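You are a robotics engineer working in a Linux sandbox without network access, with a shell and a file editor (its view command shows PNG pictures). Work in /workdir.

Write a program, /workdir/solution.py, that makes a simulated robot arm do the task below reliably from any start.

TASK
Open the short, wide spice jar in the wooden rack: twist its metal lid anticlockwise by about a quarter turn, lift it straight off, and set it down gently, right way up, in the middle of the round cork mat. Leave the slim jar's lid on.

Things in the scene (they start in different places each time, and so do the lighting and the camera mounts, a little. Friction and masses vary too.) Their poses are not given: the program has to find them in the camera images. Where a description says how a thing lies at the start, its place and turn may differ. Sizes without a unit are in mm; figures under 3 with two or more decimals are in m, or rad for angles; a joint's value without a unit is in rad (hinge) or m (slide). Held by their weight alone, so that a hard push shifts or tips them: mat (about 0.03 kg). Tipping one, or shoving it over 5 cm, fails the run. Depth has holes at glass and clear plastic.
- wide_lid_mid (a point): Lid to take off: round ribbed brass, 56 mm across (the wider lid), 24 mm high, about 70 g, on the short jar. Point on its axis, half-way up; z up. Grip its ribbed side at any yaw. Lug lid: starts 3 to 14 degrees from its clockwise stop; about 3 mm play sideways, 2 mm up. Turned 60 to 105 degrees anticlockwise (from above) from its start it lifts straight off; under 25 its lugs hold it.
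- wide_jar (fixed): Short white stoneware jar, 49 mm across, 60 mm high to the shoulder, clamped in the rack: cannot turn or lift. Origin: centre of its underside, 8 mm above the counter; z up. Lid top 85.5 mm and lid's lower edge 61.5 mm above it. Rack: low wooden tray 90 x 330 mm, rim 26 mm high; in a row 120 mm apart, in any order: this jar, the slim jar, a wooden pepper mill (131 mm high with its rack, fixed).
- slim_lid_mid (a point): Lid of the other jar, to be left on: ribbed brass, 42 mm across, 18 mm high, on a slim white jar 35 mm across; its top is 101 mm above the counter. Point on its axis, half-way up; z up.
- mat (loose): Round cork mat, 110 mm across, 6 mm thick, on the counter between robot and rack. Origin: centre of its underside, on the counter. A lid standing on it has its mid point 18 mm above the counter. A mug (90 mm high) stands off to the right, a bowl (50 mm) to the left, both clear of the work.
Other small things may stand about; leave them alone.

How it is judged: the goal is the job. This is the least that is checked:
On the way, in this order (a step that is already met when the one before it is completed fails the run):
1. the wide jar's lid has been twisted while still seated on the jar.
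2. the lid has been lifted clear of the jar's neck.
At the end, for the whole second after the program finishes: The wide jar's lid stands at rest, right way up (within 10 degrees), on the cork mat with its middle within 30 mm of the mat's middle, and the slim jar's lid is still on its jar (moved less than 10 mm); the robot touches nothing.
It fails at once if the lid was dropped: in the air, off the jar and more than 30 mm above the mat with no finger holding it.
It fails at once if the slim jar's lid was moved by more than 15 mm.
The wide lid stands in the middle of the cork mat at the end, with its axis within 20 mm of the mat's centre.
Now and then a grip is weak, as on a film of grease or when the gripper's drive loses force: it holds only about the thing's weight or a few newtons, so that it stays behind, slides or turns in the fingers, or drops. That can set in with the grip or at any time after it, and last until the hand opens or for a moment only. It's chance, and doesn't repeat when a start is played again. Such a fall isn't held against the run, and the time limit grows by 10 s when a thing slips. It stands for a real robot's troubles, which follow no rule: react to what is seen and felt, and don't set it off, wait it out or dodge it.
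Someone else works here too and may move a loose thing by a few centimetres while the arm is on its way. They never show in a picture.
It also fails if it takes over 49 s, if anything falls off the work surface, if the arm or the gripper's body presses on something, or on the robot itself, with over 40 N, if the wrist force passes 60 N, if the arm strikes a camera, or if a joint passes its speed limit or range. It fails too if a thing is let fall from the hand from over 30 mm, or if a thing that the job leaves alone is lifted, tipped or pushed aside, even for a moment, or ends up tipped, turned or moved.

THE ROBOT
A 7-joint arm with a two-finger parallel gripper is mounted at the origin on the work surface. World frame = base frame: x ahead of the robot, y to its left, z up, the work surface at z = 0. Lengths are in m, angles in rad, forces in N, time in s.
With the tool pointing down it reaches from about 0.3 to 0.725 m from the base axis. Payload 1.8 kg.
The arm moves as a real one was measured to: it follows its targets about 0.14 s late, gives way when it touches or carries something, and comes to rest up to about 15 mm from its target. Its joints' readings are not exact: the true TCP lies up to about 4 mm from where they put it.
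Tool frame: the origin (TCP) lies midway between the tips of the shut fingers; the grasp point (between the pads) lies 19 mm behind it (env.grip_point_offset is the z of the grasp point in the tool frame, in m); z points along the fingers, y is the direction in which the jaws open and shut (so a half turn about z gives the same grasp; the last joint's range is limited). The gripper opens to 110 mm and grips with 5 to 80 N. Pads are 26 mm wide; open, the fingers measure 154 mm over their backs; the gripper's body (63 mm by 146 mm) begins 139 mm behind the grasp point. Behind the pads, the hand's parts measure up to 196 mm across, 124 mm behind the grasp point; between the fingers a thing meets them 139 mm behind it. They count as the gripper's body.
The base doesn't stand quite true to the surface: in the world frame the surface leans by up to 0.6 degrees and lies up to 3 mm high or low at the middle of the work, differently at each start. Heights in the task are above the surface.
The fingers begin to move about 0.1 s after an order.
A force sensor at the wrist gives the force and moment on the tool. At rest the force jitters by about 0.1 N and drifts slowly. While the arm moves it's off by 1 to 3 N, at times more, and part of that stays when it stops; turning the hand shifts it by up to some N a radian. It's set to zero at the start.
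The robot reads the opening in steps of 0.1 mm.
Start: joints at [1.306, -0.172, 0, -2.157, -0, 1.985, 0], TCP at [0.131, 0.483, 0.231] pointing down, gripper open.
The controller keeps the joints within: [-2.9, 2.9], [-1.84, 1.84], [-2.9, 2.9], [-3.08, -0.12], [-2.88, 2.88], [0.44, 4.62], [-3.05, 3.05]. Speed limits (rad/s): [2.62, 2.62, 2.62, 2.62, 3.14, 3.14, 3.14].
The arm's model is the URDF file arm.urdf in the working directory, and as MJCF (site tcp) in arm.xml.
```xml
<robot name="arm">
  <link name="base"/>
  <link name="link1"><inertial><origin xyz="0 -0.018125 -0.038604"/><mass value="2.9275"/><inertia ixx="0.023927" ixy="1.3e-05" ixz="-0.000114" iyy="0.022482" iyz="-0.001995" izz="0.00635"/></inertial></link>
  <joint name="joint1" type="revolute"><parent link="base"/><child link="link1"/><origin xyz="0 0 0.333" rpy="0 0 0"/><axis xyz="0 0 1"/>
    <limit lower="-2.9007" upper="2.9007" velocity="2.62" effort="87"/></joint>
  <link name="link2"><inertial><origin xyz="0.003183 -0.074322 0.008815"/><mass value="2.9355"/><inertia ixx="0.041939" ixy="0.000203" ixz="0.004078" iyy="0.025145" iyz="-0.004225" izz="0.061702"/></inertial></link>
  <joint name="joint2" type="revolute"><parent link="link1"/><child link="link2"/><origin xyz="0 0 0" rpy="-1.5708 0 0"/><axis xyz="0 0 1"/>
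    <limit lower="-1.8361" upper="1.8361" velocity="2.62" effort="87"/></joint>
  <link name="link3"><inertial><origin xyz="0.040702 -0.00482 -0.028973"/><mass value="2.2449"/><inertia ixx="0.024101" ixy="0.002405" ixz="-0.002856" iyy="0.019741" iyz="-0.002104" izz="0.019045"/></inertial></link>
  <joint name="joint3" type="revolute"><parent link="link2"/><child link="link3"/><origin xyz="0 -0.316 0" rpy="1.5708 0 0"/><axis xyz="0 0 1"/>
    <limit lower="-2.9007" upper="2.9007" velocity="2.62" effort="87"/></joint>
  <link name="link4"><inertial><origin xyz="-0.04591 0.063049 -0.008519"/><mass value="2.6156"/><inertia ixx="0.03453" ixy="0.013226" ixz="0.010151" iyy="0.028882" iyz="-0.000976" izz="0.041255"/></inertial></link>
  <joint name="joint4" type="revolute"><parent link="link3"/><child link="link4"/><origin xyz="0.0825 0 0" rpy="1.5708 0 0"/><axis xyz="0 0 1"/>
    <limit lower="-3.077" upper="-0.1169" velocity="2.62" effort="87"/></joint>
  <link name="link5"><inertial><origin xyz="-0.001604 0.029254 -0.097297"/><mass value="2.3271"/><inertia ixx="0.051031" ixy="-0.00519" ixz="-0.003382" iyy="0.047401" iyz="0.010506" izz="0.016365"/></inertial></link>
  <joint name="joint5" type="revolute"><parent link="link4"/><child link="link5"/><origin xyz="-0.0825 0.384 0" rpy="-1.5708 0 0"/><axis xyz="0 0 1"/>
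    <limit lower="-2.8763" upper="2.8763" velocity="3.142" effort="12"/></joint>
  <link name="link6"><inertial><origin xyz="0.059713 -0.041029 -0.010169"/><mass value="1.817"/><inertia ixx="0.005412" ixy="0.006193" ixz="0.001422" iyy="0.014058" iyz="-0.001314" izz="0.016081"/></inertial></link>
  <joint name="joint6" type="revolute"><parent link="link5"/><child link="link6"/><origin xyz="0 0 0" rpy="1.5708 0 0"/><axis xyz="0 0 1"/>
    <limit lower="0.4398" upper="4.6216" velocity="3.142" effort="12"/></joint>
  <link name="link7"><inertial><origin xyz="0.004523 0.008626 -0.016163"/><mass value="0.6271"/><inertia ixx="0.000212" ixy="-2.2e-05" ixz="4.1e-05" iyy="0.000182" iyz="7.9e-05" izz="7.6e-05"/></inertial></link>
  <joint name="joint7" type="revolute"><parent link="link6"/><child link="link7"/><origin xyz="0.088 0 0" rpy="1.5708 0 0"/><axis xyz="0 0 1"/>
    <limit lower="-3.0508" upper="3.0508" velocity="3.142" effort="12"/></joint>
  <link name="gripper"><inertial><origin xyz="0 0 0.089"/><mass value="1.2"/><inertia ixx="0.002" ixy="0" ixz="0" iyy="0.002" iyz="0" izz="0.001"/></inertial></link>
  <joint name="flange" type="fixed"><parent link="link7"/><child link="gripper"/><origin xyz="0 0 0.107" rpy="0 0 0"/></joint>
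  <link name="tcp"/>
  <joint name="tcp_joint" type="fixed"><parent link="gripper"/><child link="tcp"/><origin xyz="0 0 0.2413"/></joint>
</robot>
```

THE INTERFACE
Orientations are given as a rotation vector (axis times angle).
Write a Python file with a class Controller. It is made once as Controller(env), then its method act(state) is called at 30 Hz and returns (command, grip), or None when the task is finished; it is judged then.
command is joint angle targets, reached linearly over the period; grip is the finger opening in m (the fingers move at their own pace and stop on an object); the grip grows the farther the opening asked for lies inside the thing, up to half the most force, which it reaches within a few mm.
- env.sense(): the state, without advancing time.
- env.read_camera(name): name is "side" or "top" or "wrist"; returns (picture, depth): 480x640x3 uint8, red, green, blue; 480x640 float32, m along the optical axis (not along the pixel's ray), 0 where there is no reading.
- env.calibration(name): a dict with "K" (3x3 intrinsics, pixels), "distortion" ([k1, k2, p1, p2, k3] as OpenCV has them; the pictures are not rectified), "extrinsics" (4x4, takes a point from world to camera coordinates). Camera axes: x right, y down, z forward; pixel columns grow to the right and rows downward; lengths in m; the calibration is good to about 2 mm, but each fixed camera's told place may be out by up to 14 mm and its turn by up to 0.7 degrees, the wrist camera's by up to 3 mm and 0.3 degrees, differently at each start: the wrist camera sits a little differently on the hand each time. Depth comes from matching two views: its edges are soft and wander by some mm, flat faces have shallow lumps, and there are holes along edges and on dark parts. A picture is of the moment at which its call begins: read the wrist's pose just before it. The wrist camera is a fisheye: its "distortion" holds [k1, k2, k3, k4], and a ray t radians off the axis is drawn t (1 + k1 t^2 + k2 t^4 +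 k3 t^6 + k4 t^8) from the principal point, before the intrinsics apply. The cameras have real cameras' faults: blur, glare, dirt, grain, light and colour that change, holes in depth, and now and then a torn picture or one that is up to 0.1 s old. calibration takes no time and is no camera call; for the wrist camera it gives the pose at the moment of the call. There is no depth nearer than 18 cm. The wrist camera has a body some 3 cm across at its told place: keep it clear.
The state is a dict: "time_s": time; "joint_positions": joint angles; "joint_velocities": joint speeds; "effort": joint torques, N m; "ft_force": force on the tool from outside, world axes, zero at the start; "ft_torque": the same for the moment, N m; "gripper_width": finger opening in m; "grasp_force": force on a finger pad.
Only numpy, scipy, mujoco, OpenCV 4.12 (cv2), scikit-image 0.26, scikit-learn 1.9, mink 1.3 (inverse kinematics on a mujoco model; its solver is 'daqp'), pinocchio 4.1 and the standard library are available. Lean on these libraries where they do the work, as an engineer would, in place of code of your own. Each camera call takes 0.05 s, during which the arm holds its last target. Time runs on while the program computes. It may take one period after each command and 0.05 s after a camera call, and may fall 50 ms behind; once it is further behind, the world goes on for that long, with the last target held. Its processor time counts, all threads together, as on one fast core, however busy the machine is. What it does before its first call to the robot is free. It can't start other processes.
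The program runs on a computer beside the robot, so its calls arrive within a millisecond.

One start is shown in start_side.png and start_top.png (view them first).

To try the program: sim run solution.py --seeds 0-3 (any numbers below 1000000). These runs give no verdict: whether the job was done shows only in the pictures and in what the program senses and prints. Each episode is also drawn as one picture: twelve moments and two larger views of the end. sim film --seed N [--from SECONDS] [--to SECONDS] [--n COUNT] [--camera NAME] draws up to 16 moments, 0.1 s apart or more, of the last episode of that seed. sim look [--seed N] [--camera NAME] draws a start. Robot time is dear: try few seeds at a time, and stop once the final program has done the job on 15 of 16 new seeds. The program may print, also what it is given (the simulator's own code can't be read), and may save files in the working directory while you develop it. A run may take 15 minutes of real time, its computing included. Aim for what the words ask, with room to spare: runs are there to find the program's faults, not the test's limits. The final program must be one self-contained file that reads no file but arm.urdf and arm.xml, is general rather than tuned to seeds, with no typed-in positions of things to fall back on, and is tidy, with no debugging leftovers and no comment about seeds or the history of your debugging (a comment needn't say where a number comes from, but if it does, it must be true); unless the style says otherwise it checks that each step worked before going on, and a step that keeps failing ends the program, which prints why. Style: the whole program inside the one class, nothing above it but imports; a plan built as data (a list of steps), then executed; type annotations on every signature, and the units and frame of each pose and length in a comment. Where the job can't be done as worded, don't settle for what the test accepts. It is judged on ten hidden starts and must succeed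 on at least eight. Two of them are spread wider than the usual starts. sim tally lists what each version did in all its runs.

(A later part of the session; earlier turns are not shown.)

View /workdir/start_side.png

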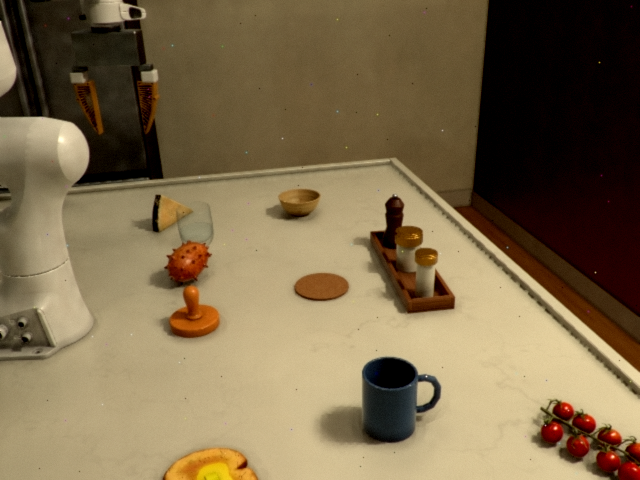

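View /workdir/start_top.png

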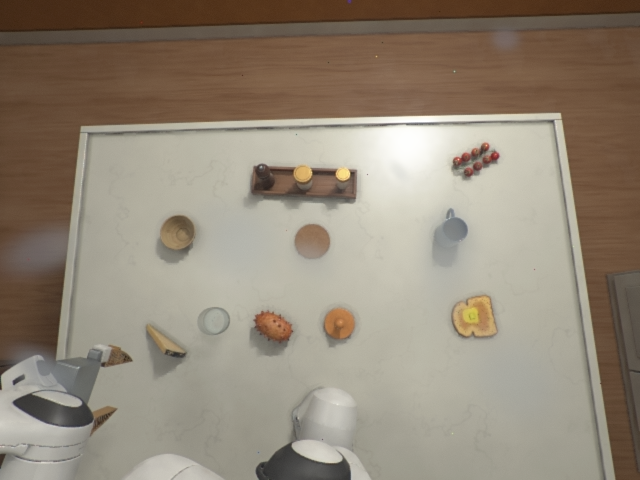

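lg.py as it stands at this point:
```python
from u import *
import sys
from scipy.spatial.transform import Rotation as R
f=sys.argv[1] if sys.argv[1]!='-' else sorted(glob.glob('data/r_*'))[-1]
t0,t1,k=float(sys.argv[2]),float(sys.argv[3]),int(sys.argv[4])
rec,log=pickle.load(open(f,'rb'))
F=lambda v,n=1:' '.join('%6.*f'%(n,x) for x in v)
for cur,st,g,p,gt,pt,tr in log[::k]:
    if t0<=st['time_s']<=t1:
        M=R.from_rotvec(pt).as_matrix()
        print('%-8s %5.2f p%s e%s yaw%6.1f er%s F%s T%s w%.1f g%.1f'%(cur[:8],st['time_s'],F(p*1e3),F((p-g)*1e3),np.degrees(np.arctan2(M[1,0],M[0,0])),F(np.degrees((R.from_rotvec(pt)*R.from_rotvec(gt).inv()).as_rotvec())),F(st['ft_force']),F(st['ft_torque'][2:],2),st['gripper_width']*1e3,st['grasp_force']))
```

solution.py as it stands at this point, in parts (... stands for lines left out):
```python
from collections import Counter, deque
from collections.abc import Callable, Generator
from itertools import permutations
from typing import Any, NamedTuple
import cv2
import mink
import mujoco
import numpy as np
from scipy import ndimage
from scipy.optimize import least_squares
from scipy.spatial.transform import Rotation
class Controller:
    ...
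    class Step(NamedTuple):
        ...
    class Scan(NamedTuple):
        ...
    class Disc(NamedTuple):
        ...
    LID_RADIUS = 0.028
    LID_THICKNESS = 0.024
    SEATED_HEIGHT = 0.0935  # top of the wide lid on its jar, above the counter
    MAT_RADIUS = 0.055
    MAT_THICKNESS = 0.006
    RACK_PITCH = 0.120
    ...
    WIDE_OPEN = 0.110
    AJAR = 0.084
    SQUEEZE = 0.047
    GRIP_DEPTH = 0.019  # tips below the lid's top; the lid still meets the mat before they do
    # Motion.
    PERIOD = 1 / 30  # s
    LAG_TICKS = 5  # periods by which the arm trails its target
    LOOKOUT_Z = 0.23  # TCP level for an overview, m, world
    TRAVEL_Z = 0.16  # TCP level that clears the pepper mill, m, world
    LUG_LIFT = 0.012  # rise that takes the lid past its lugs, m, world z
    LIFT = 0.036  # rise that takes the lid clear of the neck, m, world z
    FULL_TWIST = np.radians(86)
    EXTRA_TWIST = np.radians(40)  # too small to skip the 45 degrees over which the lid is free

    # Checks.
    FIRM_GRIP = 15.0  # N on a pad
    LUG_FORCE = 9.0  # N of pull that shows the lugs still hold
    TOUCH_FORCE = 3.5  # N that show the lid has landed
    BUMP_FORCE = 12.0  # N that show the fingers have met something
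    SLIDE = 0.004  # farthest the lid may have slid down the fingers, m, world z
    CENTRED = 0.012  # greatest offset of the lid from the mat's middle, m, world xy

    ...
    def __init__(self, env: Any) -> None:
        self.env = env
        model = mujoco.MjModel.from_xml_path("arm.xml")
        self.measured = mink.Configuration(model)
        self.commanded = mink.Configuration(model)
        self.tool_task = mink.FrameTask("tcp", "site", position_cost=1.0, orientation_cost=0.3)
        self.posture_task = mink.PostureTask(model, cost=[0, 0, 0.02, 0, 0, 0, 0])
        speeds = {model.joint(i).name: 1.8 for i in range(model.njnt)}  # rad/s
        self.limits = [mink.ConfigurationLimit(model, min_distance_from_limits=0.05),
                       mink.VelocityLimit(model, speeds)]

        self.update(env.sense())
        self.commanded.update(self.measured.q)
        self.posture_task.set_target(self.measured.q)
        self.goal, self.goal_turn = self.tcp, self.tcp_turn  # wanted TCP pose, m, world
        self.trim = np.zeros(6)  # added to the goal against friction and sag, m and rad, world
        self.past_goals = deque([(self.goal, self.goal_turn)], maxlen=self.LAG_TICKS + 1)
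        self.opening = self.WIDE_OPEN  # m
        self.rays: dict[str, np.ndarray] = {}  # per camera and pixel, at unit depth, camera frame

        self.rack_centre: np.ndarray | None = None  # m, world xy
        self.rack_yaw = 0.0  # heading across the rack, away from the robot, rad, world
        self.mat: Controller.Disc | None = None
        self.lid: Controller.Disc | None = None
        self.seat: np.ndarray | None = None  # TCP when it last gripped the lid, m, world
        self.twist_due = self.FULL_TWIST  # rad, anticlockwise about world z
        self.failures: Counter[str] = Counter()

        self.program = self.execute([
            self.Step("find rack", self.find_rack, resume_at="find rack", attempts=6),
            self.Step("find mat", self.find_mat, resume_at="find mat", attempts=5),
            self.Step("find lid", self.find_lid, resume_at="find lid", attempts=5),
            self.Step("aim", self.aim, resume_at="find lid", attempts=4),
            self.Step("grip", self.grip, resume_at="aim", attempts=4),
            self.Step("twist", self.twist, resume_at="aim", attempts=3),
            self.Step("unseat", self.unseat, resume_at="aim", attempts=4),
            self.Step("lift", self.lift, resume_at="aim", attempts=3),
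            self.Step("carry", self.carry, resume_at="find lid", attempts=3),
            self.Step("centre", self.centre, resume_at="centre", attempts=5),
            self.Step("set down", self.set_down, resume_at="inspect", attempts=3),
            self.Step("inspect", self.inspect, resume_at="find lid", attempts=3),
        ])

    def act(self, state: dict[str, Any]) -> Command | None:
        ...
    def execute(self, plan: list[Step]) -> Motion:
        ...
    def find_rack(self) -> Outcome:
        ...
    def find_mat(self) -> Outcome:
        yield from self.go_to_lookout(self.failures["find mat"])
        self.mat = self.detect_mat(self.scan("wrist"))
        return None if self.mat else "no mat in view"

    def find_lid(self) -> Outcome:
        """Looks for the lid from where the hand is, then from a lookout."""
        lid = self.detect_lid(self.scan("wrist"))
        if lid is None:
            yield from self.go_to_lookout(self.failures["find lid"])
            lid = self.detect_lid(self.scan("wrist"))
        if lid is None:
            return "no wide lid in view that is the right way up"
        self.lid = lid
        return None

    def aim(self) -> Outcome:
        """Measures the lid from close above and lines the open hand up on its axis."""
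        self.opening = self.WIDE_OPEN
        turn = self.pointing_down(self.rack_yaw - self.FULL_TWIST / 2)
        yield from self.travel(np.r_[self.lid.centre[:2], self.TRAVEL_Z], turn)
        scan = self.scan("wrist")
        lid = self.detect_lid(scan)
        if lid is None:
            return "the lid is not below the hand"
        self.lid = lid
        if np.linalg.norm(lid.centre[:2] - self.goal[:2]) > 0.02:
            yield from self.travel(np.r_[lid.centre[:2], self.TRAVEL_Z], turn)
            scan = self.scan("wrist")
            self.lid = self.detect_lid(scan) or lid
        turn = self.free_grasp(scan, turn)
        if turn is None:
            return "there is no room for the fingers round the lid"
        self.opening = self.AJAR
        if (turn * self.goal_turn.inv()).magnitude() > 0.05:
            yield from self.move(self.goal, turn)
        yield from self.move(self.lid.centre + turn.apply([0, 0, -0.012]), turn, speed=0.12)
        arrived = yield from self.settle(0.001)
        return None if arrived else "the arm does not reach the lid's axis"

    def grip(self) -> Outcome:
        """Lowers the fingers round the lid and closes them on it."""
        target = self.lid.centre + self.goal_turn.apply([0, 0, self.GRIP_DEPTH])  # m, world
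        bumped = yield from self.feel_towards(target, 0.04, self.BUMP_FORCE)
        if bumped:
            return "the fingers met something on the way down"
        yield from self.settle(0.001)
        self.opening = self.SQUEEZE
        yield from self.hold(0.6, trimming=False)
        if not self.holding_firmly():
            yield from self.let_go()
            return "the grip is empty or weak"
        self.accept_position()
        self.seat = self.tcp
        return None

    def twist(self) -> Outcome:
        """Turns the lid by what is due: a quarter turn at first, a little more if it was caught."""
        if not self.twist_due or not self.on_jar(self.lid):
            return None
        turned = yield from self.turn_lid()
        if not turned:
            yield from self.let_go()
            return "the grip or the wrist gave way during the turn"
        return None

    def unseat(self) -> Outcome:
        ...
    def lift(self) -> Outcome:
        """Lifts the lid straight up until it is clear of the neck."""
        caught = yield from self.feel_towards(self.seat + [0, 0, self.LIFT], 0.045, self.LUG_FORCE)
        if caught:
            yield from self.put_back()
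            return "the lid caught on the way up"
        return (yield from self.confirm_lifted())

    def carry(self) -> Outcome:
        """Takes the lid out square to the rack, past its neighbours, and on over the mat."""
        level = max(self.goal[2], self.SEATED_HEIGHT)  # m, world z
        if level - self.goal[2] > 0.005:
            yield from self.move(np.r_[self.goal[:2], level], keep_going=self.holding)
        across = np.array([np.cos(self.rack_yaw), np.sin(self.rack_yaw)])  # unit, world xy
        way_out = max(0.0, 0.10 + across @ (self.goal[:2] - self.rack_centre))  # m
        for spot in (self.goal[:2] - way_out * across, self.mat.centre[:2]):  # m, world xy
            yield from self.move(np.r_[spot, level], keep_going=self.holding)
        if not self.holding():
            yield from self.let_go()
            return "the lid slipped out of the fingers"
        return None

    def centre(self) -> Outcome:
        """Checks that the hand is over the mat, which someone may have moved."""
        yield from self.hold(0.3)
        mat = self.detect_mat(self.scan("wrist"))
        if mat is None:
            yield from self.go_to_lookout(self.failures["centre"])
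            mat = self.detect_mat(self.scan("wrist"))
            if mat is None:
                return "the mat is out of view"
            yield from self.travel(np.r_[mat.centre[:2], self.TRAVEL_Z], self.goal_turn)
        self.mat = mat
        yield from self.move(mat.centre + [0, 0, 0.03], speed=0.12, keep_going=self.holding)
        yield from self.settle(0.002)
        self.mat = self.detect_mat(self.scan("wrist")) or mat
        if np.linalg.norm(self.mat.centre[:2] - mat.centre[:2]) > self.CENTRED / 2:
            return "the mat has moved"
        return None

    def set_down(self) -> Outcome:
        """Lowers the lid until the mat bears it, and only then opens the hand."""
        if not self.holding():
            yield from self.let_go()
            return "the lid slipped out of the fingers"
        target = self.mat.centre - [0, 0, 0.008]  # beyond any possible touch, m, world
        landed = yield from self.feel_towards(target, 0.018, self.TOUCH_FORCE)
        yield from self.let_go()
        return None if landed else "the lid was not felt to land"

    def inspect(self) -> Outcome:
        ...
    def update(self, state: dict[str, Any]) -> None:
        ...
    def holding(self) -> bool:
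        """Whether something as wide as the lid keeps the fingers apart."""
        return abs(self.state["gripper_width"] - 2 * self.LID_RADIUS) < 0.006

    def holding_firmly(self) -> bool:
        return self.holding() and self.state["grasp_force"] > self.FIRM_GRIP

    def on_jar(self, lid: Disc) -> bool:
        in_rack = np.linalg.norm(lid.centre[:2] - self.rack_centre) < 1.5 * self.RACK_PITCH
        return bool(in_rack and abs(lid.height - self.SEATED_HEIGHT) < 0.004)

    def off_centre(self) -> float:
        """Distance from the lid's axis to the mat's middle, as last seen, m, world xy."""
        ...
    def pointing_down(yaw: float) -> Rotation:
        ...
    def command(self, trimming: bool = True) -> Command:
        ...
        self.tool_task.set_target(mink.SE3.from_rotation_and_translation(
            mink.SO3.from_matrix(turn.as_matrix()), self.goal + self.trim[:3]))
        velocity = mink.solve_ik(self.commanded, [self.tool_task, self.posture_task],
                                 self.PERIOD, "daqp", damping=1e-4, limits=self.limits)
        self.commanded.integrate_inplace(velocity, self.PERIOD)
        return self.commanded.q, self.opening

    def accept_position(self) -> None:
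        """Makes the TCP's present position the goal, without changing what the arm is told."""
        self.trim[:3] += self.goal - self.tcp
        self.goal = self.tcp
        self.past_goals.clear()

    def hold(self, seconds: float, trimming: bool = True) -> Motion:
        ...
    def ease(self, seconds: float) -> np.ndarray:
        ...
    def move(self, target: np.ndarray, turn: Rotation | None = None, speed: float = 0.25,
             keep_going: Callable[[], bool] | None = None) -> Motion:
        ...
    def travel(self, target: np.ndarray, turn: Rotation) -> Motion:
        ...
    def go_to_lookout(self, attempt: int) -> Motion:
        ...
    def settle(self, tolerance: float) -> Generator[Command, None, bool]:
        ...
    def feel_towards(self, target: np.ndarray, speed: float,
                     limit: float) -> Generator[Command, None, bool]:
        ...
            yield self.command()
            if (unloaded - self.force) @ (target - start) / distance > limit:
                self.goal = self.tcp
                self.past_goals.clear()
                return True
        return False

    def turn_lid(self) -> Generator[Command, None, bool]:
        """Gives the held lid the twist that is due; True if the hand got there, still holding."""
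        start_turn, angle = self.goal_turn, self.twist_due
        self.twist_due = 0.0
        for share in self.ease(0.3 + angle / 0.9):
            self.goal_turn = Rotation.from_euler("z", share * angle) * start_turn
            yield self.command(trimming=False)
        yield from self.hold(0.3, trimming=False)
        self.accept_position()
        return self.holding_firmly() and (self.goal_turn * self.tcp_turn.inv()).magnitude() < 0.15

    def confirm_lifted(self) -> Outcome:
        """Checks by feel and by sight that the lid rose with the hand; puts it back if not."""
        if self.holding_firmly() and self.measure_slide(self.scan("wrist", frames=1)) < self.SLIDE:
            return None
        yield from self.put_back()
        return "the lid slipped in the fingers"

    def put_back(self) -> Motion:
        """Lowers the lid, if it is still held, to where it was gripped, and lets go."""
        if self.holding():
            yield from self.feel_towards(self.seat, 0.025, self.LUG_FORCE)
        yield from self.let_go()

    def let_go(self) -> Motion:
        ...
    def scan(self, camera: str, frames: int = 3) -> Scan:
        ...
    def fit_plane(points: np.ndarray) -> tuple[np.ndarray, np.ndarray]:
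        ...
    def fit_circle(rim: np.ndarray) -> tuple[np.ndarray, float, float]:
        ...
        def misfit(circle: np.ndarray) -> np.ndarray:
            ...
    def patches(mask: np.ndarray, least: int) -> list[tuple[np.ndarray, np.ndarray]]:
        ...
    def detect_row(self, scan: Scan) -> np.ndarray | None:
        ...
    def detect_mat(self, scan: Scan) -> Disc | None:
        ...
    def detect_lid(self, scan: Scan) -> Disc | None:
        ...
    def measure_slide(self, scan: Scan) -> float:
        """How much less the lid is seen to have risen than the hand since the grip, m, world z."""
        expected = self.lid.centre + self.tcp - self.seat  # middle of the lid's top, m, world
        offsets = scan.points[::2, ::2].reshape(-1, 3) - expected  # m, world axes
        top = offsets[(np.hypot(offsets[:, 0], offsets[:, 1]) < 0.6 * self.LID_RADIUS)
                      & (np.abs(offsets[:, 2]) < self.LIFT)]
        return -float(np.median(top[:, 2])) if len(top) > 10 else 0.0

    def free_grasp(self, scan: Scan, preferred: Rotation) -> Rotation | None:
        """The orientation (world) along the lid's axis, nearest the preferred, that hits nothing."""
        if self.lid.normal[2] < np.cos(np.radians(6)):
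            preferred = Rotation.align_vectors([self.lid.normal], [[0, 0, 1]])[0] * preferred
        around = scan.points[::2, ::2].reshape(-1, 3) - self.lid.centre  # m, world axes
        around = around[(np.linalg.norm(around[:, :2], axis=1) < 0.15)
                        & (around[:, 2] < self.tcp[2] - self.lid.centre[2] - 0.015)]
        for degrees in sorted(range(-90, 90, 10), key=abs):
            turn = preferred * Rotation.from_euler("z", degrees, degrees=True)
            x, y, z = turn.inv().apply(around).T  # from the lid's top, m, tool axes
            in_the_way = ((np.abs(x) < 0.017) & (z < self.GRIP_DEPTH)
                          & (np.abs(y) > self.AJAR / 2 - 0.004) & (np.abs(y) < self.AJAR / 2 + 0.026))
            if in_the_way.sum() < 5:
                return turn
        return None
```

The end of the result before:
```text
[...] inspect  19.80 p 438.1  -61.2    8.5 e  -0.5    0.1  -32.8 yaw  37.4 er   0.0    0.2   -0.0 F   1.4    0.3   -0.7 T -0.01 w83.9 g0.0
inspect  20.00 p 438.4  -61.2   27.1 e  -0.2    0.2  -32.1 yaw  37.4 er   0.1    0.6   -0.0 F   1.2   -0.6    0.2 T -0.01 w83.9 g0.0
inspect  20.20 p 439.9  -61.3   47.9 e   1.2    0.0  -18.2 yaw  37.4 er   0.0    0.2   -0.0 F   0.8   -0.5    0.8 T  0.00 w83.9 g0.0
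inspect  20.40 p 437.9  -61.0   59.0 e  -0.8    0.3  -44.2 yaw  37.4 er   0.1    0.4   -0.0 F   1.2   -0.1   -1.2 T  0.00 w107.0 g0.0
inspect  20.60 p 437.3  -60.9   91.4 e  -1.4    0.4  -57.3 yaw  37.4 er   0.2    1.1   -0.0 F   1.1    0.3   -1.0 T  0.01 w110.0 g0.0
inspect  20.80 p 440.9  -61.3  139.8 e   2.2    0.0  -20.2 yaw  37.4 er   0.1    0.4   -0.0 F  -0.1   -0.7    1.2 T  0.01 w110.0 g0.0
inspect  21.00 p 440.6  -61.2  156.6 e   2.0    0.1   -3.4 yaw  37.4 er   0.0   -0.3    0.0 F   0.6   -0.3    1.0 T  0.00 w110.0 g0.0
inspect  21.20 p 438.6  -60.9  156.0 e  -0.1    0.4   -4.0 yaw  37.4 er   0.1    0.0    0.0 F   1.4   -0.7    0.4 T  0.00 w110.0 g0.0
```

```bash
cd /workdir; python lg.py data/r_1799188229861.pkl 5 10.2 4; python lg.py data/r_1799188223593.pkl 10.5 19 4
```

View /workdir/pics/film_9_5.png

```text
aim       5.00 p 697.4 -138.9  159.5 e   1.8   -0.2   19.0 yaw -41.7 er  -0.5    0.1    0.0 F  -0.5   -0.9   -0.1 T -0.01 w86.9 g0.0
aim       5.13 p 696.1 -139.1  153.2 e  -0.2    0.3   29.5 yaw -41.7 er  -0.5    0.4    0.0 F   0.2   -1.1    0.5 T -0.01 w84.2 g0.0
aim       5.27 p 696.5 -139.8  138.1 e  -0.3    0.1   26.7 yaw -41.8 er  -0.5    0.4   -0.0 F   0.4   -1.4   -0.6 T -0.01 w84.1 g0.0
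aim       5.40 p 696.7 -140.5  120.7 e  -0.3   -0.4   12.4 yaw -41.8 er  -0.5    0.6   -0.1 F  -0.1   -0.8   -0.7 T -0.01 w83.9 g0.0
aim       5.53 p 696.9 -140.9  110.3 e  -0.1   -0.8    2.0 yaw -41.8 er  -0.5    0.8   -0.1 F  -0.0   -0.8   -1.5 T -0.00 w83.9 g0.0
aim       5.67 p 697.9 -141.6  108.3 e   0.9   -1.5    0.1 yaw -41.8 er  -0.5    0.6   -0.1 F  -0.4   -1.0   -0.2 T -0.01 w83.9 g0.0
aim       5.80 p 699.6 -142.4  108.7 e   2.6   -2.3    0.4 yaw -41.9 er  -0.5    0.3   -0.2 F   0.1   -1.2   -0.4 T -0.01 w83.9 g0.0
aim       5.93 p 700.5 -142.4  108.2 e   3.5   -2.3   -0.1 yaw -42.0 er  -0.4    0.1   -0.3 F  -0.1   -0.8   -0.3 T -0.01 w83.9 g0.0
aim       6.07 p 700.5 -141.8  106.8 e   3.5   -1.7   -1.4 yaw -42.1 er  -0.3    0.0   -0.4 F  -0.4   -1.0   -0.3 T  0.00 w83.9 g0.0
aim       6.20 p 699.8 -141.1  105.8 e   2.8   -1.1   -2.4 yaw -42.2 er  -0.1    0.0   -0.5 F  -0.2   -1.1   -0.2 T -0.00 w83.9 g0.0
aim       6.33 p 698.8 -140.6  106.1 e   1.8   -0.5   -2.1 yaw -42.2 er  -0.1    0.0   -0.5 F  -0.2   -1.0   -0.6 T -0.01 w83.9 g0.0
aim       6.47 p 697.8 -140.3  107.5 e   0.8   -0.2   -0.8 yaw -42.2 er  -0.1    0.0   -0.5 F  -0.1   -1.0   -0.3 T -0.01 w83.9 g0.0
grip      6.60 p 697.1 -140.1  108.7 e   0.1   -0.0    1.8 yaw -42.2 er  -0.0   -0.0   -0.5 F  -0.2   -0.8    0.4 T -0.01 w83.9 g0.0
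grip      6.73 p 696.7 -139.9  108.7 e  -0.3    0.1    7.1 yaw -42.1 er  -0.0   -0.0   -0.4 F  -0.1   -0.7    0.4 T -0.00 w83.9 g0.0
grip      6.87 p 696.0 -139.7  105.4 e  -1.0    0.4    9.2 yaw -41.9 er  -0.0   -0.1   -0.2 F  -0.2   -1.1   -0.5 T -0.01 w83.9 g0.0
grip      7.00 p 694.5 -139.5  100.6 e  -2.5    0.6    9.7 yaw -41.8 er  -0.0   -0.0   -0.1 F   0.1   -1.3   -0.1 T -0.01 w83.9 g0.0
grip      7.13 p 692.9 -139.2   95.8 e  -4.1    0.9   10.2 yaw -41.7 er   0.0    0.0   -0.0 F   0.1   -1.2   -1.2 T -0.01 w83.9 g0.0
grip      7.27 p 692.4 -139.1   90.9 e  -4.6    1.0   10.6 yaw -41.7 er   0.0    0.0    0.0 F  -0.4   -1.2   -0.4 T -0.01 w83.9 g0.0
grip      7.40 p 693.1 -139.3   84.8 e  -3.9    0.8    7.5 yaw -41.7 er   0.0    0.0    0.0 F  -0.5   -1.0   -0.6 T -0.01 w83.9 g0.0
grip      7.53 p 693.8 -139.5   78.4 e  -3.2    0.6    1.1 yaw -41.7 er  -0.0    0.1    0.0 F   0.6   -1.3   -0.7 T -0.01 w83.9 g0.0
grip      7.67 p 693.9 -139.5   74.7 e  -3.1    0.5   -2.6 yaw -41.7 er   0.0    0.1    0.0 F  -0.2   -1.1   -0.4 T -0.00 w83.9 g0.0
grip      7.80 p 694.1 -139.5   74.2 e  -2.9    0.5   -3.0 yaw -41.7 er   0.0    0.1    0.0 F  -0.1   -1.3   -0.3 T -0.00 w83.9 g0.0
grip      7.93 p 694.4 -139.6   74.5 e  -2.6    0.5   -2.7 yaw -41.7 er   0.0    0.1    0.0 F  -0.2   -1.0   -0.1 T -0.00 w83.9 g0.0
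grip      8.07 p 695.5 -139.8   75.6 e  -1.5    0.3   -1.6 yaw -41.7 er  -0.0   -0.1    0.0 F  -0.2   -1.1   -0.3 T -0.01 w83.9 g0.0
grip      8.20 p 696.9 -140.0   77.0 e  -0.1    0.1   -0.3 yaw -41.7 er  -0.0   -0.2    0.0 F  -0.5   -1.4   -0.6 T -0.00 w83.9 g0.0
grip      8.33 p 697.7 -140.2   77.8 e   0.7   -0.1    0.6 yaw -41.7 er  -0.1   -0.3    0.0 F  -0.0   -1.3   -0.4 T -0.01 w69.8 g0.0
grip      8.47 p 697.8 -140.2   77.9 e   0.8   -0.1    0.7 yaw -41.7 er  -0.1   -0.4    0.0 F  -0.3   -1.4   -0.7 T -0.01 w53.1 g40.0
grip      8.60 p 697.8 -140.2   77.9 e   0.8   -0.1    0.7 yaw -41.7 er  -0.1   -0.4    0.0 F  -0.3   -1.3   -0.6 T -0.00 w52.5 g22.2
grip      8.73 p 697.9 -140.2   78.0 e   0.9   -0.1    0.7 yaw -41.7 er  -0.1   -0.4    0.0 F  -0.4   -1.3   -0.6 T -0.01 w55.6 g2.0
grip      8.87 p 697.8 -140.2   77.9 e   0.8   -0.1    0.7 yaw -41.7 er  -0.1   -0.4    0.0 F  -0.3   -1.3   -0.8 T -0.01 w55.6 g1.9
grip      9.00 p 697.8 -140.2   77.9 e   0.8   -0.1    0.7 yaw -41.7 er  -0.1   -0.4    0.0 F  -0.1   -1.3   -0.6 T -0.00 w80.5 g0.0
grip      9.13 p 697.9 -140.2   77.9 e   0.9   -0.1    0.7 yaw -41.7 er  -0.1   -0.4    0.0 F  -0.1   -1.3   -0.7 T -0.01 w83.8 g0.0
grip      9.27 p 697.8 -140.2   77.9 e   0.8   -0.1    0.7 yaw -41.7 er  -0.1   -0.4    0.0 F  -0.3   -1.2   -0.5 T -0.01 w83.9 g0.0
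aim       9.40 p 697.9 -140.2   77.9 e   0.9   -0.1   -2.5 yaw -41.7 er  -0.1   -0.4    0.0 F  -0.4   -1.3   -0.5 T -0.01 w83.9 g0.0
aim       9.53 p 698.6 -140.3   79.2 e   1.6   -0.2  -23.6 yaw -41.7 er  -0.1   -0.4    0.0 F  -0.6   -1.2   -0.8 T -0.01 w98.0 g0.0
aim       9.67 p 700.4 -140.5   89.2 e   3.4   -0.4  -45.3 yaw -41.7 er  -0.0   -0.3    0.0 F  -0.2   -1.5   -1.8 T -0.01 w109.2 g0.0
aim       9.80 p 702.9 -140.8  114.3 e   5.9   -0.7  -42.6 yaw -41.7 er   0.0   -0.2    0.1 F  -0.5   -0.7   -0.6 T -0.00 w110.0 g0.0
aim       9.93 p 704.5 -141.1  145.0 e   7.5   -1.0  -15.0 yaw -41.7 er  -0.0   -0.5    0.1 F  -0.8   -1.8    2.0 T -0.00 w110.0 g0.0
aim      10.07 p 704.9 -141.1  162.3 e   7.9   -1.1    2.3 yaw -41.7 er  -0.1   -0.9    0.1 F  -0.2   -0.5    1.1 T -0.02 w110.0 g0.0
aim      10.20 p 703.4 -140.8  163.3 e   6.4   -0.7    3.3 yaw -41.7 er  -0.0   -0.7    0.1 F  -0.4   -1.2   -0.3 T -0.01 w110.0 g0.0
twist    10.60 p 640.8  121.2   75.5 e   0.0    0.0    0.0 yaw  27.5 er   0.1   -0.4   -5.6 F  -0.4   -0.5   -0.1 T -0.00 w53.3 g40.0
twist    10.73 p 640.8  121.2   75.5 e   0.1    0.0    0.0 yaw  30.3 er   0.1   -0.4   -3.3 F  -0.2   -0.3   -0.2 T -0.00 w53.3 g40.0
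twist    10.87 p 640.8  121.2   75.5 e   0.0    0.0    0.0 yaw  31.5 er   0.1   -0.4   -2.1 F  -0.4   -0.7   -0.1 T -0.01 w53.3 g40.0
twist    11.00 p 640.8  121.2   75.5 e   0.0    0.0    0.0 yaw  31.8 er   0.1   -0.4   -1.8 F  -0.1   -0.7   -0.2 T -0.01 w53.3 g40.0
unseat   11.13 p 640.8  121.2   75.5 e   0.0    0.0   -2.6 yaw  31.9 er   0.1   -0.4   -1.7 F  -0.2   -0.8   -0.8 T -0.01 w53.3 g40.0
unseat   11.27 p 641.1  121.2   76.0 e   0.3    0.1   -4.9 yaw  32.1 er   0.1   -0.4   -1.5 F  -0.3   -0.6   -0.9 T -0.01 w53.3 g40.0
unseat   11.40 p 641.2  121.3   77.8 e   0.5    0.1   -5.7 yaw  32.4 er   0.1   -0.3   -1.2 F  -0.5   -0.7   -0.7 T -0.01 w53.3 g40.0
unseat   11.53 p 641.8  121.3   80.6 e   1.1    0.2   -5.5 yaw  32.7 er   0.0   -0.2   -0.9 F  -0.2   -0.6   -1.1 T -0.01 w53.3 g40.0
unseat   11.67 p 642.6  121.5   83.5 e   1.9    0.4   -3.9 yaw  33.0 er   0.0   -0.1   -0.7 F  -0.2   -0.5   -1.1 T -0.01 w53.3 g40.0
lift     11.80 p 643.3  121.6   85.5 e   2.5    0.5   -3.4 yaw  33.2 er   0.0   -0.0   -0.4 F  -0.2   -0.3   -0.2 T -0.00 w53.3 g40.0
lift     11.98 p 643.1  121.6   86.3 e   2.4    0.5   -8.7 yaw  33.5 er  -0.0    0.0   -0.2 F  -0.4   -0.4   -0.7 T -0.00 w53.3 g40.0
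lift     12.12 p 643.4  121.7   88.7 e   2.7    0.5  -12.2 yaw  33.6 er  -0.0    0.1   -0.1 F  -0.1   -0.4   -1.8 T -0.01 w53.3 g40.0
lift     12.25 p 643.8  121.7   94.3 e   3.1    0.6  -12.7 yaw  33.6 er  -0.0    0.1    0.0 F   0.3   -0.7   -1.2 T -0.00 w53.3 g40.0
lift     12.38 p 643.4  121.7  102.2 e   2.7    0.5   -9.2 yaw  33.6 er  -0.0    0.1    0.0 F  -0.5   -0.3   -0.6 T -0.01 w53.3 g40.0
lift     12.52 p 642.6  121.5  110.3 e   1.9    0.3   -1.1 yaw  33.6 er   0.0   -0.0    0.0 F   0.1   -1.3   -0.8 T  0.01 w53.3 g40.0
carry    12.70 p 642.2  121.4  115.2 e   8.1   -0.8    3.8 yaw  33.6 er   0.0   -0.1    0.0 F  -0.4   -1.0    0.0 T -0.01 w53.3 g40.0
carry    12.83 p 640.1  121.9  114.5 e  31.7   -4.6    3.0 yaw  33.7 er  -0.0    0.0    0.1 F   0.9   -0.4    0.1 T -0.02 w53.3 g40.0
carry    12.97 p 626.0  124.8  111.9 e  49.6   -6.9    0.4 yaw  34.2 er  -0.1    0.6    0.6 F   1.4   -1.3   -0.9 T -0.01 w53.3 g40.0
carry    13.10 p 600.5  131.0  110.8 e  45.8   -4.3   -0.6 yaw  34.9 er  -0.2    0.9    1.3 F   0.9    0.1   -1.1 T -0.00 w53.3 g40.0
carry    13.23 p 572.3  137.0  112.9 e  22.2    2.9    1.5 yaw  35.2 er  -0.3    1.1    1.6 F  -1.1    0.3   -1.0 T -0.01 w53.3 g40.0
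carry    13.37 p 554.6  137.7  116.1 e  17.2   16.5    4.7 yaw  35.4 er  -0.3    1.1    1.7 F  -0.8    0.5   -0.7 T -0.01 w53.3 g40.0
carry    13.50 p 543.6  130.3  116.4 e  28.4   32.0    5.0 yaw  34.9 er  -0.3    1.0    1.3 F   0.5    0.6   -0.4 T -0.01 w53.3 g40.0
carry    13.63 p 528.3  112.4  114.0 e  39.3   41.1    2.5 yaw  34.2 er  -0.4    1.2    0.6 F   0.4    0.0   -0.4 T -0.00 w53.3 g40.0
carry    13.77 p 506.2   84.7  112.4 e  41.0   37.9    1.0 yaw  33.9 er  -0.4    1.5    0.3 F   0.1   -0.0   -1.6 T -0.00 w53.3 g40.0
carry    13.90 p 481.0   55.5  113.3 e  31.3   24.7    1.9 yaw  33.8 er  -0.3    1.7    0.1 F  -0.1   -1.0   -0.0 T -0.01 w53.3 g40.0
centre   14.03 p 459.2   34.8  115.5 e  13.1    7.8    4.1 yaw  33.6 er  -0.1    1.6    0.0 F  -1.1   -2.3   -0.8 T -0.00 w53.3 g40.0
centre   14.17 p 446.9   27.3  117.4 e   0.9    0.3    6.0 yaw  33.6 er  -0.0    1.3   -0.0 F  -0.2   -1.7   -0.1 T -0.00 w53.3 g40.0
centre   14.30 p 443.8   27.8  117.9 e  -2.2    0.8    6.5 yaw  33.7 er  -0.0    1.1    0.1 F  -0.5   -0.1   -0.5 T -0.01 w53.3 g40.0
centre   14.58 p 444.7   28.8  116.1 e  -2.4    2.2    9.1 yaw  33.8 er  -0.0    0.7    0.2 F  -0.4   -0.0   -0.6 T -0.00 w53.3 g40.0
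centre   14.72 p 446.1   28.9  114.1 e  -3.8    3.7   19.4 yaw  33.8 er   0.0    0.2    0.2 F   0.3   -0.3   -0.5 T -0.01 w53.3 g40.0
centre   14.85 p 446.9   28.7  107.6 e  -6.8    5.5   30.2 yaw  33.8 er   0.0   -0.3    0.2 F  -0.5   -0.1   -0.3 T -0.01 w53.3 g40.0
centre   14.98 p 448.9   27.3   94.3 e  -9.0    6.1   35.3 yaw  33.7 er   0.0   -0.7    0.1 F  -1.7   -0.6    0.0 T -0.01 w53.3 g40.0
centre   15.12 p 452.0   25.0   75.8 e  -9.3    5.4   32.1 yaw  33.7 er  -0.0   -0.7    0.1 F  -1.2   -0.3   -0.1 T -0.01 w53.3 g40.0
centre   15.25 p 455.0   22.7   56.9 e  -8.3    4.1   21.8 yaw  33.6 er  -0.1   -0.5    0.0 F  -1.1    0.1   -1.6 T -0.01 w53.3 g40.0
centre   15.38 p 455.7   21.1   42.3 e  -7.9    2.6    8.3 yaw  33.6 er  -0.1   -0.2   -0.0 F  -0.3   -0.3   -1.2 T -0.00 w53.3 g40.0
centre   15.52 p 455.1   20.6   36.0 e  -8.5    2.1    2.0 yaw  33.6 er  -0.1    0.0    0.0 F  -0.6   -0.4   -1.0 T -0.01 w53.3 g40.0
centre   15.65 p 455.8   20.2   35.8 e  -7.8    1.7    1.9 yaw  33.7 er  -0.1   -0.0    0.0 F  -0.5   -0.1   -0.6 T -0.00 w53.3 g40.0
centre   15.78 p 457.5   19.4   36.9 e  -6.1    0.9    2.9 yaw  33.7 er  -0.1   -0.2    0.1 F  -0.5   -0.2   -0.4 T -0.01 w53.3 g40.0
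centre   15.92 p 459.0   18.4   37.6 e  -4.6   -0.1    3.7 yaw  33.7 er  -0.1   -0.3    0.1 F  -0.6    0.3   -0.4 T -0.01 w53.3 g40.0
centre   16.05 p 460.2   17.7   37.3 e  -3.4   -0.8    3.4 yaw  33.7 er  -0.1   -0.3    0.1 F  -0.6   -0.4   -0.3 T -0.01 w53.3 g40.0
centre   16.18 p 461.5   17.6   36.0 e  -2.1   -0.9    2.0 yaw  33.7 er  -0.2   -0.2    0.1 F  -0.3   -0.4   -0.6 T -0.01 w53.3 g40.0
centre   16.32 p 462.7   17.6   34.4 e  -0.9   -0.9    0.4 yaw  33.7 er  -0.2   -0.1    0.1 F  -0.2   -0.5   -0.8 T -0.01 w53.3 g40.0
centre   16.45 p 463.7   17.6   33.2 e   0.1   -0.9   -0.7 yaw  33.7 er  -0.2    0.0    0.1 F  -0.2   -0.3   -1.0 T -0.01 w53.3 g40.0
set down 16.73 p 464.5   17.6   32.9 e   0.9   -0.9    1.3 yaw  33.7 er  -0.2    0.1    0.1 F  -0.2   -0.5   -0.7 T -0.01 w53.3 g40.0
set down 16.87 p 464.4   17.6   32.4 e   0.9   -1.0    3.2 yaw  33.7 er  -0.2    0.1    0.1 F  -0.5   -0.9   -0.5 T -0.01 w53.3 g40.0
set down 17.00 p 464.8   17.6   31.0 e   1.3   -1.0    4.2 yaw  33.7 er  -0.2    0.0    0.1 F  -0.1   -0.8   -1.0 T -0.00 w53.3 g40.0
set down 17.13 p 465.1   17.6   28.5 e   1.7   -1.0    4.2 yaw  33.7 er  -0.2    0.0    0.1 F  -0.5   -0.5   -1.0 T -0.01 w53.3 g40.0
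set down 17.27 p 465.4   17.6   25.6 e   1.9   -1.1    3.6 yaw  33.7 er  -0.2    0.0    0.1 F  -0.2   -0.4   -0.8 T -0.00 w53.3 g40.0
set down 17.40 p 465.5   17.6   22.7 e   2.1   -1.1    3.1 yaw  33.7 er  -0.2    0.1    0.1 F  -0.5   -0.3   -0.8 T -0.01 w53.3 g40.0
set down 17.53 p 465.7   17.6   20.1 e   2.4   -1.2    3.0 yaw  33.7 er  -0.2    0.1    0.1 F  -0.1   -0.3   -0.9 T -0.01 w53.3 g40.0
set down 17.67 p 466.0   17.6   17.9 e   2.6   -1.2    3.2 yaw  33.7 er  -0.2    0.1    0.1 F  -0.5   -0.5   -0.8 T -0.01 w53.3 g40.0
set down 17.80 p 465.8   17.6   15.7 e   2.5   -1.3    3.3 yaw  33.7 er  -0.2    0.0    0.1 F  -0.5   -0.7   -0.5 T -0.01 w53.3 g40.0
set down 17.93 p 464.9   17.5   13.2 e   1.7   -1.3    3.2 yaw  33.7 er  -0.2    0.0    0.1 F  -0.5   -0.7   -0.7 T -0.01 w53.3 g40.0
set down 18.07 p 463.9   17.5   10.6 e   0.7   -1.4    3.1 yaw  33.7 er  -0.2    0.0    0.1 F  -0.3   -0.7    0.4 T -0.02 w53.3 g40.0
set down 18.20 p 464.0   17.5   10.4 e   0.1    0.0    0.0 yaw  33.7 er  -0.2   -0.0    0.1 F  -2.0   -1.0    5.7 T  0.01 w53.3 g40.0
set down 18.33 p 464.1   17.6   10.4 e   0.2    0.1    0.0 yaw  33.7 er  -0.1   -0.0    0.1 F  -0.3   -0.1    0.3 T -0.00 w80.0 g0.0
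set down 18.47 p 464.1   17.6   10.4 e   0.2    0.1    0.0 yaw  33.7 er  -0.1   -0.0    0.1 F  -0.3   -0.1    0.8 T -0.00 w83.7 g0.0
set down 18.60 p 464.1   17.6   10.4 e   0.3    0.1    0.0 yaw  33.7 er  -0.1   -0.1    0.1 F  -0.3   -0.1    0.2 T -0.00 w83.9 g0.0
inspect  18.73 p 464.1   17.6   10.4 e   0.3    0.1   -1.0 yaw  33.7 er  -0.1   -0.1    0.1 F  -0.2   -0.1    0.3 T -0.01 w83.9 g0.0
inspect  18.87 p 464.1   17.7   10.4 e   0.3    0.2   -8.6 yaw  33.7 er  -0.1   -0.1    0.1 F  -0.2   -0.1    0.5 T -0.01 w83.9 g0.0
inspect  19.00 p 464.3   17.8   10.6 e   0.4    0.3  -21.3 yaw  33.7 er  -0.1   -0.1    0.1 F  -0.4   -0.1   -0.5 T -0.01 w83.9 g0.0
```

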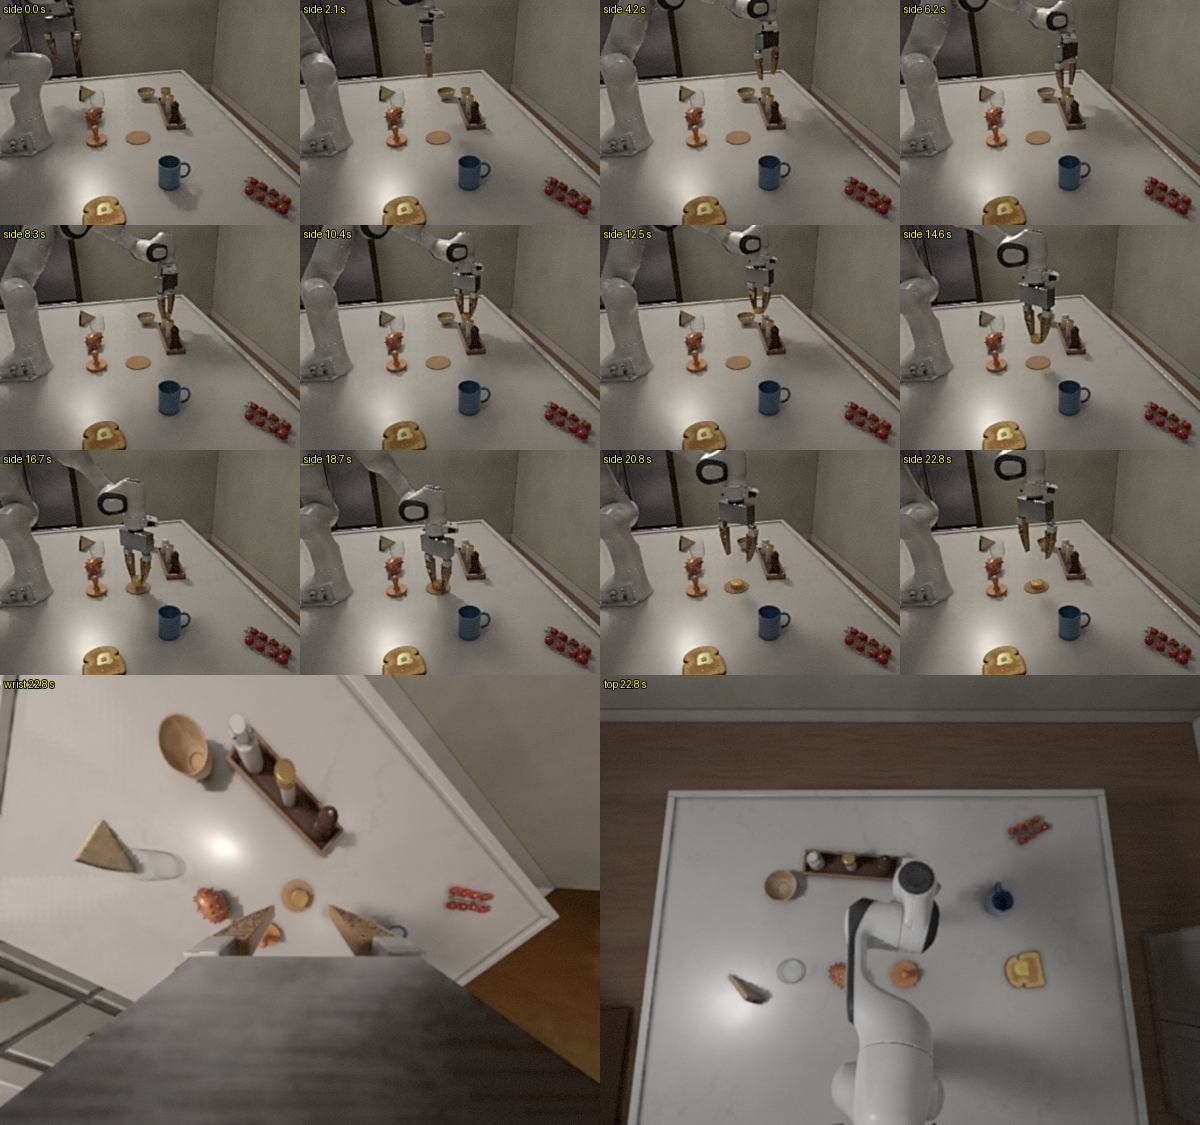

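```bash
cd /workdir; cat > ed.py <<'E'
s=open('solution.py').read()
def rep(a,b):
    global s
    assert s.count(a)==1,(a,s.count(a)); s=s.replace(a,b)
def span(a,b,t):
    global s
    i=s.index(a); j=s.index(b,i); s=s[:i]+t+s[j:]
def save(): open('solution.py','w').write(s)
E
python - <<'E'
from ed import *
rep("FIRM_GRIP = 15.0  # N on a pad","FIRM_GRIP = 30.0  # N on a pad, of the 40 that a full squeeze gives")
span('            self.Step("twist"','            self.Step("set down"','''            self.Step("twist", self.twist, resume_at="grip", attempts=5),
            self.Step("unseat", self.unseat, resume_at="aim", attempts=4),
            self.Step("lift", self.lift, resume_at="aim", attempts=4),
            self.Step("leave rack", self.leave_rack, resume_at="find lid", attempts=3),
            self.Step("carry", self.carry, resume_at="find lid", attempts=3),
            self.Step("check mat", self.check_mat, resume_at="carry", attempts=5),
''')
span("        self.opening = self.SQUEEZE\n","    def twist(",'''        for _ in range(2):
            self.opening = self.SQUEEZE
            yield from self.hold(0.5, trimming=False)
            if self.holding_firmly():
                self.accept_seat()
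                return None
            yield from self.let_go()
        return "the grip is empty or weak"

''')
span("    def accept_position(","    def hold(",'''    def accept_seat(self) -> None:
        """Takes the TCP's position as the goal and the seat, leaving the arm's command as it is."""
        self.trim[:3] += self.goal - self.tcp
        self.goal = self.seat = self.tcp
        self.past_goals.clear()

''')
rep("# TCP when it last gripped the lid, m, world","# TCP with the lid gripped, before lifting, m, world")
span("    def turn_lid(","    def confirm_lifted",'''    def turn_lid(self) -> Generator[Command, None, bool]:
        """Gives the held lid the twist that is due; if the grip weakens, the rest stays due."""
        start_turn, angle = self.goal_turn, self.twist_due
        for share in self.ease(0.3 + angle / 0.9):
            self.goal_turn = Rotation.from_euler("z", share * angle) * start_turn
            yield self.command(trimming=False)
            if not self.holding_firmly():
                # The lid ends somewhere between the hand's present turn and its goal.
                reached = (self.tcp_turn * start_turn.inv()).as_rotvec()[2]  # rad
                self.twist_due = max(0.0, angle - (reached + share * angle) / 2)
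                return False
        self.twist_due = 0.0
        yield from self.hold(0.3, trimming=False)
        self.accept_seat()
        return self.holding_firmly() and (self.goal_turn * self.tcp_turn.inv()).magnitude() < 0.15

''')
rep('"the grip or the wrist gave way during the turn"','"the grip weakened or the lid would not turn"')
span("    def carry(self)","    def set_down(",'''    def leave_rack(self) -> Outcome:
        """Takes the lid out square to the rack, so that it passes none of the jar's neighbours."""
        level = max(self.goal[2], self.LID_THICKNESS + self.LIFT)  # m, world z
        if level - self.goal[2] > 0.005:
            yield from self.move(np.r_[self.goal[:2], level], keep_going=self.holding)
        across = np.array([np.cos(self.rack_yaw), np.sin(self.rack_yaw)])  # unit, world xy
        way_out = 0.11 + across @ (self.goal[:2] - self.rack_centre)  # m
        if way_out > 0:
            yield from self.move(np.r_[self.goal[:2] - way_out * across, level],
                                 keep_going=self.holding)
        return (yield from self.confirm_held())

    def carry(self) -> Outcome:
        """Brings the lid to just above the mat, sinking on the way as far as the path is clear."""
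        hover = self.mat.centre + [0, 0, self.HOVER]  # m, world
        level = self.highest_on_path(self.goal[:2], hover[:2]) + 0.02  # m, world z
        waypoints = [np.r_[end[:2], level] for end in (self.goal, hover) if level > end[2] + 0.005]
        for waypoint in [*waypoints, hover]:  # m, world
            yield from self.move(waypoint, speed=0.2, keep_going=self.holding)
        yield from self.settle(0.003)
        return (yield from self.confirm_held())

    def check_mat(self) -> Outcome:
        """Checks that the mat, which someone may have moved, is under the lid."""
        mat = self.detect_mat(self.scan("wrist"))
        if mat is None:
            vantage = self.goal + self.goal_turn.apply(
                [-0.05, 0, -0.09 - 0.02 * self.failures["check mat"]])  # m, world
            yield from self.move(vantage, speed=0.15)
            yield from self.hold(0.4)
            self.mat = self.detect_mat(self.scan("wrist")) or self.mat
            return "the mat was not to be seen under the lid"
        self.mat = mat
        if np.linalg.norm(mat.centre[:2] - self.goal[:2]) > self.CENTRED / 2:
            return "the mat is not where it was"
        return None

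''')
rep('''        if not self.holding():
            yield from self.let_go()
            return "the lid slipped out of the fingers"
        target =''','''        target =''')
rep("    def put_back(",'''    def confirm_held(self) -> Outcome:
        """Checks that the lid is still in the hand; if not, rises to where it can be looked for."""
        if self.holding():
            return None
        self.opening = self.WIDE_OPEN
        yield from self.travel(np.r_[self.goal[:2], self.TRAVEL_Z], self.goal_turn)
        return "the lid slipped out of the fingers"

    def put_back(''')
rep("    FULL_TWIST =","    HOVER = 0.032  # TCP above the mat before setting down, m, world z\n    FULL_TWIST =")
rep('''        self.mat = self.detect_mat(self.scan("wrist"))
        return None if''','''        self.overview = self.scan("wrist")
        self.mat = self.detect_mat(self.overview)
        return None if''')
rep("        self.mat: Controller","        self.overview: Controller.Scan | None = None\n        self.mat: Controller")
rep("    def free_grasp",'''    def highest_on_path(self, start: np.ndarray, end: np.ndarray) -> float:
        """Top (m, world z) of what the hand passes over between two places (m, world xy)."""
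        height = self.overview.height[::2, ::2]
        things = self.overview.points[::2, ::2][(height > 0.012) & (height < self.TRAVEL_Z)]
        offsets, path = things[:, :2] - start, end - start  # m, world xy
        share = np.clip(offsets @ path / max(path @ path, 1e-9), 0, 1)
        passed = np.linalg.norm(offsets - np.outer(share, path), axis=1) < 0.06
        return float(things[passed, 2].max(initial=0.0))

    def free_grasp''')
# the rack's line is known better once the lid has been seen on it
rep('''        self.lid = lid
        return None

    def aim''','''        self.lid = lid
        if self.on_jar(lid):
            across = self.across_rack()
            self.rack_centre += across * (across @ (lid.centre[:2] - self.rack_centre))
        return None

    def aim''')
rep('"""Looks for the lid from where the hand is, then from a lookout."""','"""Looks for the lid from here, then from a lookout; on the jar it fixes the rack\'s line."""')
rep("        across = np.array([np.cos(self.rack_yaw), np.sin(self.rack_yaw)])  # unit, world xy\n","        across = self.across_rack()\n")
rep("    def on_jar(",'''    def across_rack(self) -> np.ndarray:
        """Unit vector across the rack, away from the robot, world xy."""
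        return np.array([np.cos(self.rack_yaw), np.sin(self.rack_yaw)])

    def on_jar(''')
save()
E
cat > mk.sh <<'E'
# usage: mk.sh name  (fault class body on stdin)
cat solution.py dbg_tail.py > $1.py; echo "Dbg=Controller
class Controller(Dbg):" >> $1.py; cat >> $1.py
E
sh mk.sh f_short <<'E'
    def __init__(s,env):
        super().__init__(env); s.twist_due=0.05
E
cat > drop.txt <<'E'
    n=0
    def act(s,st):
        r=super().act(st)
        if r and (s.n or s.cur=='leave rack'):
            s.n+=1
            if NN<=s.n<NN+10: return r[0],max(r[1],0.0562)
        return r
E
sed s/NN/8/g drop.txt | sh mk.sh f_drop1; sed s/NN/28/g drop.txt | sh mk.sh f_drop2
sim run f_short.py --seeds 6; sim run f_drop1.py --seeds 7; sim run f_drop2.py --seeds 8
```

```text
seed 6: stopped at 45.13 s: the program stopped with an error, or used up its computing time (45.13 s)
  peaks (forces smoothed over 0.04 s; joint_speed as a share of its limit): {'wrist_N': 19.28, 'joint_speed': 0.5}
  printed:
    Traceback (most recent call last):
      File "/workdir/f_short.py", line 650, in act
        pickle.dump((s.rec,s.log),open(fn,'wb'))
        ~~~~~~~~~~~^^^^^^^^^^^^^^^^^^^^^^^^^^^^^
    OSError: [Errno 27] File too large
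    11.7 s: 'lift' failed: the lid caught on the way up.
    19.1 s: 'lift' failed: the lid caught on the way up.
    26.1 s: 'lift' failed: the lid caught on the way up.
    Done: the lid stands 2.0 mm from the mat's middle.
    find rack@0.0 find mat@0.0 find lid@3.1 aim@3.1 grip@7.1 twist@9.2 unseat@9.8 lift@10.6 aim@11.7 grip@15.1 twist@17.3 unseat@17.3 lift@18.0 aim@19.1 grip@21.4 twist@24.4 unseat@24.4 lift@25.2 aim@26.1 grip@28.8 twist@31.8 unseat@31.8 lift@36.1 leave rack@36.9 carry@37.6 check mat@40.7 set down@40.7 inspect@43.0
    data/r_1799188660952.pkl
seed 6 drawn, picture: /workdir/pics/film_10_6.png
1 run
seed 7: ran (34.65 s, 0.12 s of it while the program computed)
  peaks (forces smoothed over 0.04 s; joint_speed as a share of its limit): {'wrist_N': 5.4, 'joint_speed': 0.42}
  printed:
    14.7 s: 'carry' failed: the lid slipped out of the fingers.
    Done: the lid stands 2.6 mm from the mat's middle.
    find rack@0.0 find mat@0.0 find lid@2.6 aim@2.6 grip@6.3 twist@8.3 unseat@10.6 lift@11.4 leave rack@12.2 carry@12.9 find lid@14.7 aim@14.7 grip@19.5 twist@22.4 unseat@22.4 lift@23.2 leave rack@24.0 carry@24.3 check mat@28.7 set down@28.7 inspect@31.1
    data/r_1799188720301.pkl
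seed 7 drawn, picture: /workdir/pics/film_11_7.png
1 run
seed 8: ran (25.72 s)
  peaks (forces smoothed over 0.04 s; joint_speed as a share of its limit): {'wrist_N': 3.76, 'joint_speed': 0.46}; upsets: ['mat was moved 16 mm at 14.3 s']
  printed:
    17.0 s: 'check mat' failed: the mat is not where it was.
    Done: the lid stands 3.5 mm from the mat's middle.
    find rack@0.0 find mat@0.0 find lid@2.8 aim@2.8 grip@6.4 twist@8.5 unseat@10.8 lift@11.5 leave rack@12.3 carry@13.0 check mat@17.0 carry@17.0 check mat@20.1 set down@20.1 inspect@22.3
    data/r_1799188763526.pkl
seed 8 drawn, picture: /workdir/pics/film_12_8.png
1 run
```

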